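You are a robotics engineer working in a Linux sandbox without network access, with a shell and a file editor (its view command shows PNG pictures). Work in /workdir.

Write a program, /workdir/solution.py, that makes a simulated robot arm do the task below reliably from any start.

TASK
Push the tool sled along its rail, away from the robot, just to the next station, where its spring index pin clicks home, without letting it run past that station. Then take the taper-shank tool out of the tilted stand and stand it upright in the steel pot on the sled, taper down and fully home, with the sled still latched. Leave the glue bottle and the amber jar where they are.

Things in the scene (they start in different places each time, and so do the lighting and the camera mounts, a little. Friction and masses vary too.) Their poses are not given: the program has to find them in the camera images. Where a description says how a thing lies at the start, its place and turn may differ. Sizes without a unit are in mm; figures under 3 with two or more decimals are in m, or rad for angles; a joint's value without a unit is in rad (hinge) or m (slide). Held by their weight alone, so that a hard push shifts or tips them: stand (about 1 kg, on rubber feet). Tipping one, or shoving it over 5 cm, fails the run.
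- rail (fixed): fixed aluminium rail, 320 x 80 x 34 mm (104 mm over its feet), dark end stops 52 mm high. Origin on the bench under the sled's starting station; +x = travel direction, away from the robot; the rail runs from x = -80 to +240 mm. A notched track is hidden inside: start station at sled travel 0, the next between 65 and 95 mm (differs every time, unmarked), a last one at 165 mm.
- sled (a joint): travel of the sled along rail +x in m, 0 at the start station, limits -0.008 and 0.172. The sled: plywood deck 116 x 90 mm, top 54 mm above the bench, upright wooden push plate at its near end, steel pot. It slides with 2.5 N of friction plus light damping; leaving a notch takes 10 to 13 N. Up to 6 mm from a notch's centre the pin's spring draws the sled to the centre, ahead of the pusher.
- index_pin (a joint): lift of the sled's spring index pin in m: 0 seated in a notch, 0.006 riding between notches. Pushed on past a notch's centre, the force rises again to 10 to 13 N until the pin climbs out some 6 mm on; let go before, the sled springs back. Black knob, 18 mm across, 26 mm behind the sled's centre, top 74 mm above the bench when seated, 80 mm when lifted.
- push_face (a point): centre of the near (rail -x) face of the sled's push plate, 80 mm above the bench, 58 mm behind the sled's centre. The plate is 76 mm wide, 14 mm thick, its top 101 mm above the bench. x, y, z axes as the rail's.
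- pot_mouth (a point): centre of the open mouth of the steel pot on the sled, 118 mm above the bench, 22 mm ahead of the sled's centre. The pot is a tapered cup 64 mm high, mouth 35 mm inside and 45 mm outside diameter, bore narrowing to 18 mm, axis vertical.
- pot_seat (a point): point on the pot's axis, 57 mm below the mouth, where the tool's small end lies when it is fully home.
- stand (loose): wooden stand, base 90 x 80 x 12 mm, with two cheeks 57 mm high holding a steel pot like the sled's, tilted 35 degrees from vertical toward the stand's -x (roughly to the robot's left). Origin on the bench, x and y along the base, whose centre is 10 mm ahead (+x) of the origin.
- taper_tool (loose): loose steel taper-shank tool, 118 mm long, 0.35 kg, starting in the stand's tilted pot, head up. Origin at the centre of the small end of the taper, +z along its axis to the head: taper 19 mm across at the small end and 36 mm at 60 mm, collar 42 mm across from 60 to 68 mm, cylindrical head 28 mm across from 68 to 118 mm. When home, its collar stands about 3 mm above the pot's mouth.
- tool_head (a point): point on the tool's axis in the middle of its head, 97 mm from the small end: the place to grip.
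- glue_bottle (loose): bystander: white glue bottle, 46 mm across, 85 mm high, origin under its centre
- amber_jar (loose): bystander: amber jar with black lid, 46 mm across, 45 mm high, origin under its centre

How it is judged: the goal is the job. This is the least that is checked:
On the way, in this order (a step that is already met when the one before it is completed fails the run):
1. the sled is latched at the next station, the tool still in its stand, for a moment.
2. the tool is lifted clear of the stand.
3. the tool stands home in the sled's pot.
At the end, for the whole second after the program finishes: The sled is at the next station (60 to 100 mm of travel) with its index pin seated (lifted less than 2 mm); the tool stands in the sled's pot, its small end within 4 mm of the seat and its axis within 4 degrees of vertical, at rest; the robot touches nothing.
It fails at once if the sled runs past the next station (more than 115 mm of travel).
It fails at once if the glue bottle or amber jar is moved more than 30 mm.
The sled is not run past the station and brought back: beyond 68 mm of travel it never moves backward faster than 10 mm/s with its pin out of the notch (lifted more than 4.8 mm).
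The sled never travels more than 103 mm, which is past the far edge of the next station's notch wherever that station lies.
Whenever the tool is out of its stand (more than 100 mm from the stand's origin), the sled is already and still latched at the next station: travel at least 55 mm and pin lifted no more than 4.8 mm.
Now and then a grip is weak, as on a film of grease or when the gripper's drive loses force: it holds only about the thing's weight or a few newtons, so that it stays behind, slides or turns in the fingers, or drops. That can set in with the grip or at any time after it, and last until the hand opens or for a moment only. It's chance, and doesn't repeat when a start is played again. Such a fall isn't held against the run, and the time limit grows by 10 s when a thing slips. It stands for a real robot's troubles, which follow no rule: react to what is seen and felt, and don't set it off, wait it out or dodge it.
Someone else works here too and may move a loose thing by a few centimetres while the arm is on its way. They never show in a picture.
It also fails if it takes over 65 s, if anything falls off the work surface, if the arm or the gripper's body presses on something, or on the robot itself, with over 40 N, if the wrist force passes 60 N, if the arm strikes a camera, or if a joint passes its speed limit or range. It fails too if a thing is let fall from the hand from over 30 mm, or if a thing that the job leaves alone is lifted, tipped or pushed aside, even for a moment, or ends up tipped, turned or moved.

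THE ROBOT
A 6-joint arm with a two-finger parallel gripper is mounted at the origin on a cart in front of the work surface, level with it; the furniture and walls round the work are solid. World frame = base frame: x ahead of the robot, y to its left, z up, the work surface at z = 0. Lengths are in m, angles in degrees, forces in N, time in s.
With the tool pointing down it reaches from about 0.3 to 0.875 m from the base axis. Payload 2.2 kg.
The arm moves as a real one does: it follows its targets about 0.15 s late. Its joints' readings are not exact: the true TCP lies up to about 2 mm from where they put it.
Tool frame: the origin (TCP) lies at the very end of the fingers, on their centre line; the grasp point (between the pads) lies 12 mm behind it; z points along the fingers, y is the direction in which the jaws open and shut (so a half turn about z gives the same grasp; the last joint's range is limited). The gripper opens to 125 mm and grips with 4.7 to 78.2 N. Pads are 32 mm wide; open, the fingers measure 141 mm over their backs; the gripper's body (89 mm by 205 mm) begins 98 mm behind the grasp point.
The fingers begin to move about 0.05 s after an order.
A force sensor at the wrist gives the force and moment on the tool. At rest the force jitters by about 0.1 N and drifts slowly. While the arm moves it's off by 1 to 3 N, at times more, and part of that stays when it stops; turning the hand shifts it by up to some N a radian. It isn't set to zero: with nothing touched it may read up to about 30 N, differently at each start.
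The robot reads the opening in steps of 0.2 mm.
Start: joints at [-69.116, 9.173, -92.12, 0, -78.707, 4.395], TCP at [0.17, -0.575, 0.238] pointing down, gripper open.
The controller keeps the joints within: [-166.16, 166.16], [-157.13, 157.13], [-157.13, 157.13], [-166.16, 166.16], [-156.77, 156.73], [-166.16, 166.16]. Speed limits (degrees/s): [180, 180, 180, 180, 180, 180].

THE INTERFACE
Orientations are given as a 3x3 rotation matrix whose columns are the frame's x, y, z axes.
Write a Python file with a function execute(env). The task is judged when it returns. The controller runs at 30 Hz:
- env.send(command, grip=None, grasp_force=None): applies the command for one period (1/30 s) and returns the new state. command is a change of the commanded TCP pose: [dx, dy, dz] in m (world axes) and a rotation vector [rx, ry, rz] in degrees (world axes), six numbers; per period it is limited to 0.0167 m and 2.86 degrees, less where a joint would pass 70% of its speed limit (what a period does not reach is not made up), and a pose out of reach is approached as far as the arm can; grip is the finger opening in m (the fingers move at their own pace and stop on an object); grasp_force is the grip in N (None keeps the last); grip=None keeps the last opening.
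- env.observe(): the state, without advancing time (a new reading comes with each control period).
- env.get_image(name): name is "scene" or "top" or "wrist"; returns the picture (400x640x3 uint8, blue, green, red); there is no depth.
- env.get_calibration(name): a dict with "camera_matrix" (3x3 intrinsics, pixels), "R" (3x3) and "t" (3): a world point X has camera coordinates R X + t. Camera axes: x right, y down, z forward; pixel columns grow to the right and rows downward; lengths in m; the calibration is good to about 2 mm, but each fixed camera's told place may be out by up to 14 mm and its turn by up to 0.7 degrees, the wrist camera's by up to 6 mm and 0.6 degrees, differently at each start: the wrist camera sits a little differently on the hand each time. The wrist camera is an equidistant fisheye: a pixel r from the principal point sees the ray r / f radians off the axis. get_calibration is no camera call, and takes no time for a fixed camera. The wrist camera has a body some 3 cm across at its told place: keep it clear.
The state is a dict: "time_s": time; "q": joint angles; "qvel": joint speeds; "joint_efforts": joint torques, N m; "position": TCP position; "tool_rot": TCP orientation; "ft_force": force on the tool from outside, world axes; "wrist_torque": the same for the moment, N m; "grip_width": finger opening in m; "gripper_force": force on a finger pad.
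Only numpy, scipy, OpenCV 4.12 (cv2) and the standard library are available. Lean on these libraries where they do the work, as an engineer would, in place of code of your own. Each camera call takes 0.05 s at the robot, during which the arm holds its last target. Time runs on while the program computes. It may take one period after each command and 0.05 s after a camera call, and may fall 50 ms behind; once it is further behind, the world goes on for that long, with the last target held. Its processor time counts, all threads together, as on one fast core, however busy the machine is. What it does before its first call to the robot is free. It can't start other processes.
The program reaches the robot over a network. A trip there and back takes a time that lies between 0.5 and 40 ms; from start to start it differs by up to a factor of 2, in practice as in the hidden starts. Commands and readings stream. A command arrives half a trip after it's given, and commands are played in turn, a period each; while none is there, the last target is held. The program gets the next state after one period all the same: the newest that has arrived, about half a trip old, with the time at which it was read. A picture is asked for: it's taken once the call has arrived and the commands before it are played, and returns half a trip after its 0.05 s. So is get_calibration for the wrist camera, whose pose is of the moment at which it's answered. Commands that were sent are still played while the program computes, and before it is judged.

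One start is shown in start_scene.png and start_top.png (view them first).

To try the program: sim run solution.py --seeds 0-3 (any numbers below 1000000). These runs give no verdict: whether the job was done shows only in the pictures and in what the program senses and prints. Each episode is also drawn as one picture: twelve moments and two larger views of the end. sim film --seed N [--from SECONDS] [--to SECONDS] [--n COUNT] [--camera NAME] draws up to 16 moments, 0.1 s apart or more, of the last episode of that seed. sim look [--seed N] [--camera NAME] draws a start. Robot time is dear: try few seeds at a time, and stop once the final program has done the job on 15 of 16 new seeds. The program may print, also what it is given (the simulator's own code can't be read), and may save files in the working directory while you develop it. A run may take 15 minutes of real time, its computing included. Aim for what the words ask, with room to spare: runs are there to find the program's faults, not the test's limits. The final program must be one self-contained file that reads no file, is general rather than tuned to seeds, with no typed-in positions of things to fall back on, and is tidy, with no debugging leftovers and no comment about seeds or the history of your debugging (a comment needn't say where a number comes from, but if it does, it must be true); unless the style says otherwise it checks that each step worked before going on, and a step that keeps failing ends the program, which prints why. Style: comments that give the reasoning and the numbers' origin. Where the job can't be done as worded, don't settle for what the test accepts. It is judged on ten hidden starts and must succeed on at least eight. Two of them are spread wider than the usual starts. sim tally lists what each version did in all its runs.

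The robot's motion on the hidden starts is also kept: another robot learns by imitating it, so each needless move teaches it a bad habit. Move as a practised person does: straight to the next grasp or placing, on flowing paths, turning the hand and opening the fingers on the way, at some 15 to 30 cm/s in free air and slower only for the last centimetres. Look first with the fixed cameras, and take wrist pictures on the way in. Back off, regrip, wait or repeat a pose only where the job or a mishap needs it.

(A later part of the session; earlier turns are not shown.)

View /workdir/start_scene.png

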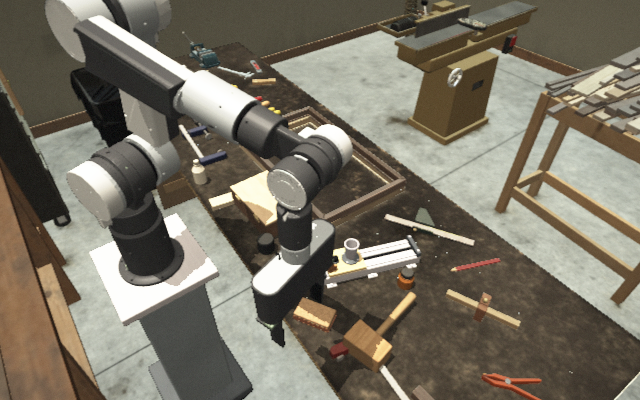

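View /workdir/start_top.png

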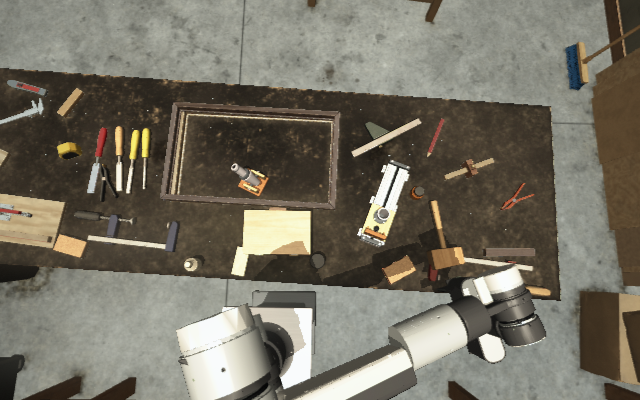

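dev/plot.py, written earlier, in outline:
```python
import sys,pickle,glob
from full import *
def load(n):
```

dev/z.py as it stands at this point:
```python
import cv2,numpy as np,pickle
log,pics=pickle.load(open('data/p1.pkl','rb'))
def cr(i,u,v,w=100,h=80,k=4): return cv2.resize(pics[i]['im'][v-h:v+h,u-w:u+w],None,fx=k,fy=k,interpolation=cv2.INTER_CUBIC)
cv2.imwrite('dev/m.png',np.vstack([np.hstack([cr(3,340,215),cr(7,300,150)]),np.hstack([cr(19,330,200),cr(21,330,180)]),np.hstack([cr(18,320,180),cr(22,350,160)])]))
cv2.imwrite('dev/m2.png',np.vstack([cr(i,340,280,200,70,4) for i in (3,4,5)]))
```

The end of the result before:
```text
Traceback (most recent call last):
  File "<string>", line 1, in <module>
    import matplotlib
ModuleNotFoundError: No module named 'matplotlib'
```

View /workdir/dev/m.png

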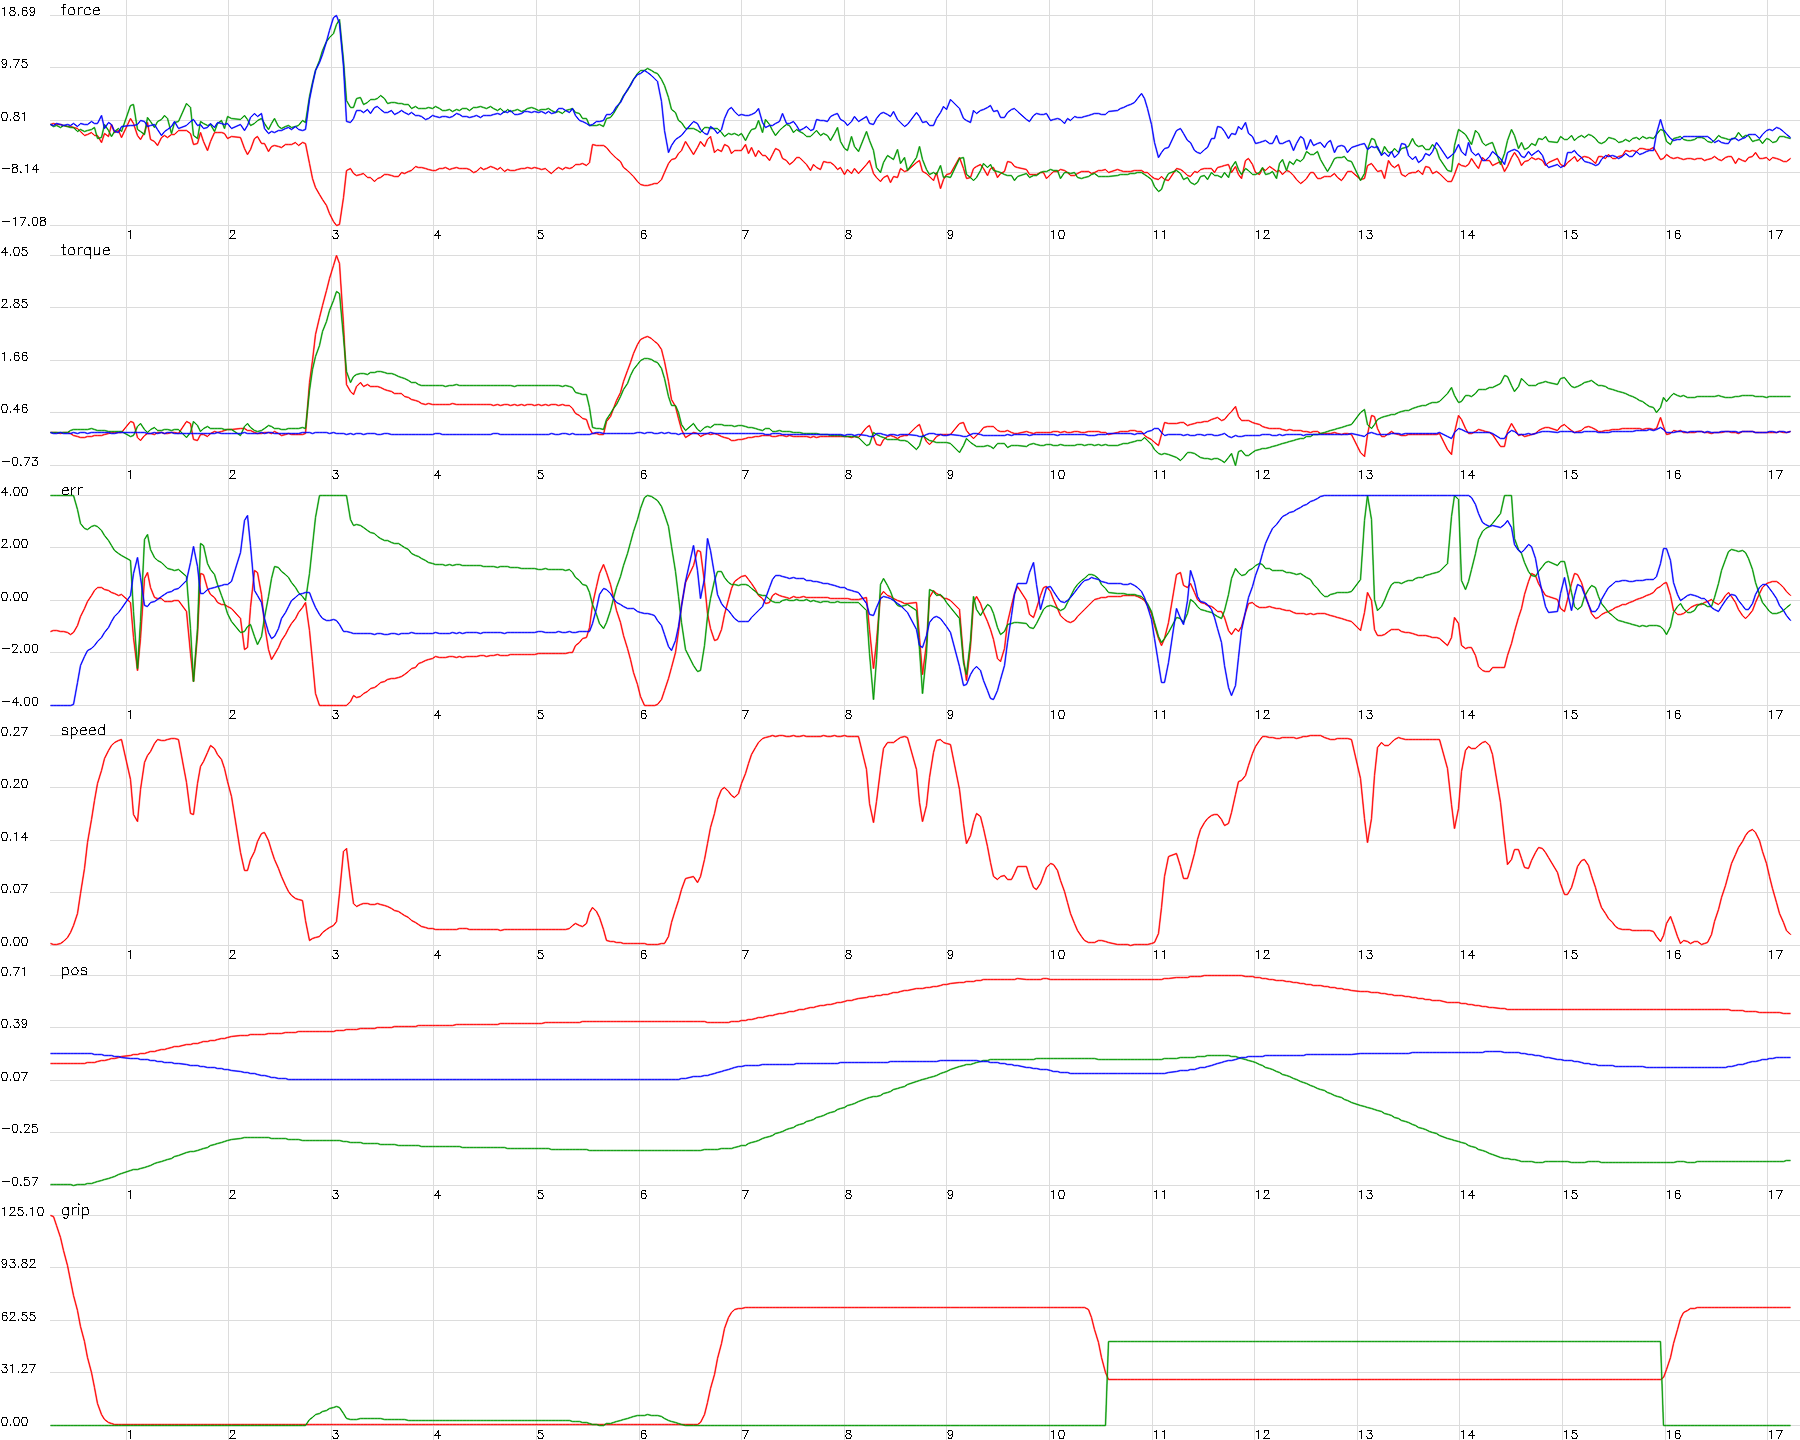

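```bash
cd /workdir; cat > dev/z.py <<'E'
from plot import *
np.set_printoptions(precision=2,suppress=True,linewidth=170)
log,pics,cal=load(0)
S=pose((.4214,-.3498,0),-45.1*DEG*Z);R=S[:3,:3]
C=forward(START_JOINTS[None])[0]+np.cumsum([l[1][:3] for l in log],0)
for (s,*_),c in zip(log,C):
    t=s['time_s']
    if 2.6<t<3.4 or 5.2<t<6.4 or 15.4<t<16.2 or 10.4<t<11.3: print('%.2f'%t,(s['position']-S[:3,3])@R*1000+[74,0,0],(c-s['position'])@R*1000,s['ft_force']@R,s['wrist_torque']@R,round(s['gripper_force'],2),round(s['grip_width']*1000,1))
E
python3 dev/z.py
```

```text
2.62 [-8.51 -0.26 75.49] [ 8.18  0.16 -1.52] [ -4.82   5.07 -13.05] [0.08 0.2  0.06] 0.0 0.4
2.65 [-6.54 -0.26 74.85] [ 7.88  0.16 -0.89] [ -4.6    5.39 -12.69] [0.08 0.2  0.06] 0.0 0.4
2.68 [-4.54 -0.22 74.51] [ 7.55  0.12 -0.55] [ -5.04   5.15 -13.18] [0.08 0.21 0.06] 0.0 0.4
2.72 [-2.62 -0.2  74.34] [ 7.3   0.11 -0.38] [ -5.38   6.06 -13.29] [0.07 0.22 0.07] 0.0 0.4
2.75 [-0.71 -0.19 74.29] [ 7.05  0.1  -0.33] [ -5.13   5.8  -13.08] [0.08 0.22 0.07] 0.0 0.4
2.78 [-0.51 -0.21 74.24] [ 8.52  0.12 -0.28] [-10.78   6.53  -7.99] [0.29 1.65 0.07] 3.12 0.4
2.82 [-0.45 -0.31 73.96] [10.12  0.21 -0.  ] [-14.2    6.38  -5.46] [0.31 2.33 0.05] 4.64 0.4
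2.85 [-0.39 -0.4  73.67] [11.73  0.31  0.29] [-16.76   6.75  -3.09] [0.51 2.97 0.07] 6.06 0.4
2.88 [-0.17 -0.51 73.42] [13.18  0.42  0.54] [-18.81   7.12  -1.8 ] [0.62 3.43 0.08] 7.07 0.4
2.92 [ 0.26 -0.59 73.26] [14.41  0.5   0.7 ] [-20.58   7.73  -0.35] [0.59 3.83 0.08] 7.97 0.4
2.95 [ 0.86 -0.61 73.19] [15.48  0.53  0.77] [-22.46   7.93   1.8 ] [0.67 4.24 0.07] 8.92 0.4
2.98 [ 1.58 -0.64 73.16] [16.43  0.55  0.8 ] [-23.94   7.62   3.77] [0.69 4.62 0.06] 9.8 0.4
3.02 [ 2.42 -0.64 73.21] [17.25  0.55  0.75] [-25.43   7.06   5.88] [0.73 4.98 0.07] 10.62 0.4
3.05 [ 3.24 -0.65 73.19] [18.1   0.57  0.77] [-26.9    7.78   6.37] [0.75 5.3  0.06] 11.28 0.4
3.08 [ 4.43 -0.69 73.03] [18.57  0.61  0.93] [-27.35   8.46   4.92] [0.64 5.14 0.06] 10.59 0.4
3.12 [ 7.69 -0.73 72.77] [16.98  0.65  1.19] [-19.24   6.77  -2.47] [0.37 3.44 0.06] 7.07 0.4
3.15 [12.57 -0.68 72.77] [13.77  0.6   1.19] [-11.15   5.13 -11.85] [-0.04  1.93  0.04] 4.02 0.4
3.18 [16.09 -0.68 72.71] [11.91  0.59  1.24] [-10.05   4.5  -11.98] [0.02 1.62 0.05] 3.39 0.4
3.22 [18.08 -0.65 72.68] [11.6   0.57  1.27] [-10.69   3.92 -11.25] [-0.11  1.68  0.04] 3.21 0.4
3.25 [19.68 -0.67 72.67] [11.66  0.59  1.28] [-11.9    4.78  -9.84] [-0.03  1.86  0.05] 3.53 0.4
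3.28 [21.39 -0.66 72.67] [11.61  0.59  1.28] [-12.01   4.99  -9.94] [0.03 1.91 0.05] 3.67 0.4
3.32 [23.21 -0.67 72.67] [11.46  0.59  1.29] [-11.     4.43 -10.22] [-0.04  1.87  0.04] 3.59 0.4
3.35 [25.01 -0.68 72.68] [11.33  0.61  1.28] [-11.77   4.13  -9.75] [-0.    1.87  0.05] 3.6 0.4
3.38 [26.8  -0.64 72.7 ] [11.19  0.56  1.26] [-12.13   4.45 -10.41] [-0.05  1.88  0.04] 3.6 0.4
5.22 [75.76 -0.66 72.73] [5.07 0.62 1.21] [-9.41  4.2  -9.62] [-0.14  1.36  0.03] 2.51 0.4
5.25 [76.43 -0.67 72.72] [5.07 0.63 1.23] [-9.46  3.7  -9.59] [-0.13  1.36  0.04] 2.51 0.4
5.28 [77.11 -0.68 72.71] [5.06 0.64 1.24] [-9.57  4.34 -9.96] [-0.14  1.36  0.04] 2.51 0.4
5.32 [77.79 -0.66 72.74] [5.05 0.62 1.21] [ -9.79   4.35 -10.21] [-0.14  1.36  0.04] 2.49 0.4
5.35 [78.54 -0.7  72.72] [4.98 0.66 1.23] [-9.77  4.52 -9.57] [-0.16  1.28  0.04] 2.29 0.4
5.38 [79.52 -0.67 72.72] [4.67 0.63 1.23] [ -8.99   4.37 -10.77] [-0.17  1.13  0.02] 2.02 0.4
5.42 [80.39 -0.67 72.73] [4.47 0.62 1.22] [ -8.92   4.35 -11.68] [-0.17  1.07  0.03] 1.85 0.4
5.45 [81.25 -0.66 72.75] [4.28 0.62 1.2 ] [ -8.17   3.83 -11.84] [-0.21  1.    0.04] 1.69 0.4
5.48 [81.99 -0.66 72.77] [4.21 0.62 1.18] [ -8.39   3.63 -12.15] [-0.23  1.    0.04] 1.58 0.4
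5.52 [83.1  -0.6  72.77] [3.77 0.55 1.18] [ -7.06   3.16 -12.52] [-0.16  0.63  0.04] 0.75 0.4
5.55 [84.74 -0.29 73.06] [2.8  0.25 0.89] [ -5.04   5.33 -12.21] [0.08 0.23 0.06] 0.11 0.4
5.58 [86.16 -0.08 73.64] [2.06 0.04 0.31] [ -5.08   5.12 -11.82] [0.09 0.21 0.07] 0.01 0.4
5.62 [87.41  0.04 74.16] [ 1.48 -0.08 -0.21] [ -5.24   5.23 -11.75] [0.07 0.2  0.07] 0.0 0.4
5.65 [88.46  0.14 74.4 ] [ 1.1  -0.18 -0.45] [ -4.94   5.08 -11.68] [0.08 0.19 0.06] 0.0 0.4
5.68 [88.75  0.11 74.36] [ 1.48 -0.15 -0.41] [ -6.16   5.72 -10.65] [0.13 0.56 0.06] 0.8 0.4
5.72 [88.79  0.09 74.19] [ 2.11 -0.13 -0.24] [ -6.99   5.31 -10.64] [0.12 0.74 0.06] 1.13 0.4
5.75 [88.79  0.05 74.02] [ 2.79 -0.09 -0.07] [-7.77  5.51 -9.98] [0.16 0.94 0.06] 1.57 0.4
5.78 [88.8   0.   73.86] [ 3.44 -0.04  0.08] [-8.64  5.66 -9.29] [0.23 1.14 0.06] 2.02 0.4
5.82 [88.85 -0.03 73.79] [ 4.07 -0.01  0.16] [-9.95  6.05 -8.5 ] [0.24 1.39 0.05] 2.58 0.4
5.85 [88.87 -0.07 73.7 ] [4.71 0.03 0.25] [-11.28   6.14  -7.59] [0.3  1.68 0.05] 3.25 0.4
5.88 [88.89 -0.09 73.64] [5.37 0.06 0.31] [-12.38   6.31  -6.31] [0.36 1.96 0.06] 3.84 0.4
5.92 [88.95 -0.1  73.63] [5.98 0.06 0.32] [-13.45   6.7   -5.6 ] [0.39 2.21 0.06] 4.4 0.4
5.95 [88.99 -0.13 73.61] [5.94 0.1  0.35] [-14.45   6.93  -4.58] [0.43 2.45 0.05] 4.96 0.4
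5.98 [89.01 -0.15 73.52] [5.88 0.11 0.46] [-15.69   6.98  -3.7 ] [0.49 2.68 0.08] 5.49 0.4
6.02 [89.06 -0.18 73.48] [5.75 0.14 0.58] [-16.41   7.11  -3.54] [0.5  2.82 0.07] 5.77 0.4
6.05 [89.13 -0.19 73.43] [5.5  0.15 0.79] [-16.54   6.97  -3.15] [0.5  2.89 0.06] 5.92 0.4
6.08 [89.16 -0.2  73.44] [5.15 0.16 1.06] [-16.76   7.21  -3.5 ] [0.51 2.91 0.07] 5.98 0.4
6.12 [89.19 -0.2  73.44] [4.65 0.17 1.48] [-16.5    7.05  -3.91] [0.49 2.85 0.07] 5.87 0.4
6.15 [89.2  -0.22 73.45] [3.96 0.18 2.07] [-16.08   7.02  -4.42] [0.49 2.77 0.06] 5.66 0.4
6.18 [89.17 -0.18 73.41] [3.1  0.15 2.9 ] [-15.92   6.91  -4.88] [0.48 2.73 0.06] 5.55 0.4
6.22 [89.19 -0.21 73.48] [1.98 0.17 3.82] [-14.76   6.68  -8.45] [0.47 2.53 0.07] 5.03 0.4
6.25 [89.18 -0.19 73.53] [0.66 0.15 4.97] [-13.18   6.64 -13.33] [0.45 2.18 0.07] 4.13 0.4
6.28 [89.22 -0.19 73.62] [-0.86  0.15  6.35] [-10.69   6.43 -16.99] [0.41 1.57 0.07] 2.78 0.4
6.32 [89.2  -0.42 74.22] [-2.44  0.38  7.56] [ -8.71   5.38 -15.89] [0.27 1.12 0.05] 1.86 0.4
6.35 [89.21 -0.67 75.54] [-4.09  0.63  8.48] [ -8.19   5.1  -14.86] [0.15 1.03 0.05] 1.67 0.4
6.38 [89.18 -0.8  77.26] [-5.65  0.76  9.54] [ -6.61   4.84 -14.5 ] [0.09 0.72 0.04] 1.03 0.4
10.41 [-127.75  576.4   110.2 ] [ 0.78 -0.64 -0.87] [ -2.48  -4.09 -10.52] [ 0.37 -0.01  0.02] 0.0 64.0
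10.44 [-127.64  576.44  110.17] [ 0.66 -0.68 -0.84] [ -2.49  -3.81 -10.48] [ 0.38 -0.03  0.02] 0.0 56.9
10.47 [-127.51  576.39  110.13] [ 0.54 -0.63 -0.8 ] [ -1.99  -3.91 -10.45] [ 0.38 -0.02  0.02] 0.0 48.9
10.51 [-127.32  576.26  110.04] [ 0.34 -0.5  -0.71] [ -2.02  -4.02 -10.52] [ 0.38 -0.04  0.03] 0.0 40.2
10.54 [-127.21  576.15  109.98] [ 0.24 -0.39 -0.65] [ -1.89  -3.88 -10.53] [ 0.36 -0.02  0.03] 0.0 31.1
10.57 [-127.07  576.06  109.96] [ 0.1  -0.3  -0.63] [ -2.18  -4.31 -10.04] [ 0.34 -0.07  0.06] 50.03 27.2
10.66 [-127.04  576.03  109.96] [ 0.06 -0.27 -0.63] [-1.94 -3.82 -9.94] [ 0.37 -0.03  0.06] 50.0 27.2
10.69 [-127.05  576.04  109.95] [ 0.07 -0.26 -0.59] [-2.27 -3.76 -9.53] [ 0.38 -0.02  0.06] 50.0 27.2
10.72 [-127.03  576.04  109.94] [ 0.06 -0.21 -0.5 ] [-2.26 -3.89 -9.45] [0.37 0.01 0.06] 50.0 27.2
10.76 [-127.02  576.02  109.92] [ 0.05 -0.09 -0.34] [-2.32 -3.82 -9.05] [ 0.36 -0.    0.06] 50.0 27.2
10.79 [-127.01  576.05  109.95] [ 0.05  0.06 -0.11] [-2.45 -3.76 -8.84] [0.37 0.03 0.06] 50.0 27.2
10.82 [-127.01  576.04  109.92] [0.07 0.35 0.32] [-2.35 -3.66 -8.46] [0.35 0.04 0.04] 50.0 27.2
10.86 [-127.    576.06  109.91] [0.08 0.75 0.91] [-2.41 -3.46 -7.83] [0.33 0.06 0.04] 50.0 27.2
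10.89 [-127.01  576.04  109.87] [0.12 1.35 1.79] [-2.41 -3.41 -7.01] [0.31 0.06 0.05] 50.0 27.2
10.93 [-126.99  576.07  109.87] [0.15 2.11 2.92] [-2.48 -3.98 -7.88] [0.22 0.04 0.06] 50.0 27.2
10.96 [-126.99  576.09  109.89] [0.21 3.13 4.37] [-2.2  -4.24 -9.52] [ 0.22 -0.05  0.09] 50.0 27.2
10.99 [-126.98  576.06  109.95] [0.27 4.44 6.14] [ -2.23  -5.08 -12.21] [ 0.26 -0.14  0.12] 50.0 27.2
11.03 [-126.97  576.    110.02] [0.35 6.04 8.28] [ -1.68  -6.18 -15.32] [ 0.27 -0.26  0.17] 50.01 27.2
11.06 [-126.9   576.02  110.17] [ 0.38  7.83 10.72] [ -1.22  -6.84 -17.86] [ 0.31 -0.37  0.16] 50.0 27.2
11.09 [-126.85  576.63  110.82] [ 0.45  9.27 13.  ] [ -1.12  -6.21 -16.99] [ 0.5  -0.2   0.09] 50.0 27.2
11.12 [-126.73  578.16  112.6 ] [ 0.45 10.02 14.45] [ -2.55  -5.6  -16.44] [ 0.66 -0.    0.  ] 50.0 27.2
11.16 [-126.38  580.25  115.47] [ 0.25 10.38 15.08] [ -3.47  -4.82 -16.17] [ 0.67 -0.05  0.03] 50.0 27.2
11.24 [-125.21  586.79  124.46] [-0.78  6.43  9.82] [ -2.41  -3.05 -13.36] [ 0.72 -0.1   0.03] 50.0 27.2
11.28 [-125.    589.16  127.41] [-0.84  6.73 10.8 ] [ -2.18  -3.4  -13.  ] [ 0.79 -0.12  0.04] 50.0 27.2
15.42 [187.26   0.37 159.59] [ 0.08  0.79 -4.81] [ -4.72   1.58 -17.53] [-0.53  0.94  0.08] 50.0 27.2
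15.45 [187.39   0.4  158.35] [-0.05  0.77 -4.26] [ -4.74   2.72 -17.74] [-0.5   0.92  0.09] 50.0 27.2
15.48 [187.52   0.43 157.29] [-0.19  0.75 -3.84] [ -4.99   2.06 -17.59] [-0.48  0.9   0.1 ] 50.0 27.2
15.52 [187.64   0.45 156.43] [-0.31  0.73 -3.63] [ -4.99   1.84 -17.81] [-0.45  0.89  0.1 ] 50.0 27.2
15.55 [187.71   0.44 155.64] [-0.39  0.74 -3.47] [ -4.41   1.89 -18.05] [-0.45  0.88  0.1 ] 50.0 27.2
15.58 [187.8    0.46 154.97] [-0.47  0.72 -3.45] [ -4.29   2.07 -17.69] [-0.41  0.88  0.1 ] 50.0 27.2
15.62 [187.84   0.45 154.32] [-0.52  0.73 -3.44] [ -4.04   2.89 -17.25] [-0.39  0.86  0.1 ] 50.0 27.2
15.65 [187.88   0.47 153.64] [-0.56  0.71 -3.42] [ -3.83   2.54 -17.66] [-0.37  0.83  0.11] 50.0 27.2
15.68 [187.94   0.48 153.  ] [-0.62  0.7  -3.43] [ -4.09   2.99 -17.66] [-0.35  0.81  0.11] 50.0 27.2
15.72 [188.01   0.51 152.41] [-0.7   0.67 -3.48] [ -4.28   3.02 -16.9 ] [-0.32  0.78  0.11] 50.0 27.2
15.75 [188.06   0.52 151.76] [-0.75  0.66 -3.48] [ -3.83   3.08 -17.31] [-0.29  0.75  0.11] 50.0 27.2
15.78 [188.09   0.55 151.11] [-0.78  0.63 -3.48] [ -4.14   3.42 -17.24] [-0.27  0.72  0.12] 50.0 27.2
15.82 [188.14   0.58 150.48] [-0.84  0.61 -3.51] [ -4.11   3.11 -16.87] [-0.21  0.68  0.13] 50.0 27.2
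15.85 [188.15   0.65 149.84] [-0.85  0.54 -3.52] [ -4.19   3.26 -16.72] [-0.18  0.66  0.14] 50.0 27.2
15.88 [188.2    0.71 149.2 ] [-0.9   0.47 -3.53] [ -3.82   3.42 -16.75] [-0.18  0.61  0.13] 50.0 27.2
15.92 [188.3    0.8  148.65] [-1.01  0.38 -3.63] [ -4.8    3.19 -13.89] [-0.08  0.56  0.15] 50.0 27.2
15.95 [188.4    0.83 148.5 ] [-1.1   0.35 -3.48] [ -6.39   3.03 -11.42] [-0.    0.82  0.19] 50.0 27.2
15.98 [188.52   0.83 148.42] [-1.23  0.35 -3.4 ] [ -6.05   2.96 -13.08] [-0.3   0.82  0.14] 0.0 28.2
16.02 [188.7    0.71 147.76] [-1.41  0.47 -2.74] [ -4.26   2.09 -13.83] [-0.35  0.63  0.08] 0.0 33.1
16.05 [188.11   0.59 146.64] [-0.82  0.6  -1.62] [ -4.29   1.44 -14.64] [-0.43  0.74  0.08] 0.0 40.2
16.08 [187.33   0.55 145.67] [-0.04  0.63 -0.66] [ -5.11   2.02 -15.07] [-0.43  0.84  0.09] 0.0 48.5
16.12 [187.07   0.62 145.22] [ 0.22  0.56 -0.2 ] [ -5.13   2.32 -14.8 ] [-0.4   0.78  0.09] 0.0 57.1
16.15 [186.99   0.69 144.99] [0.3  0.5  0.03] [ -5.31   2.22 -14.78] [-0.38  0.79  0.1 ] 0.0 63.6
16.18 [187.17   0.6  145.07] [ 0.13  0.58 -0.05] [ -5.12   1.76 -14.39] [-0.41  0.76  0.09] 0.0 66.8
```

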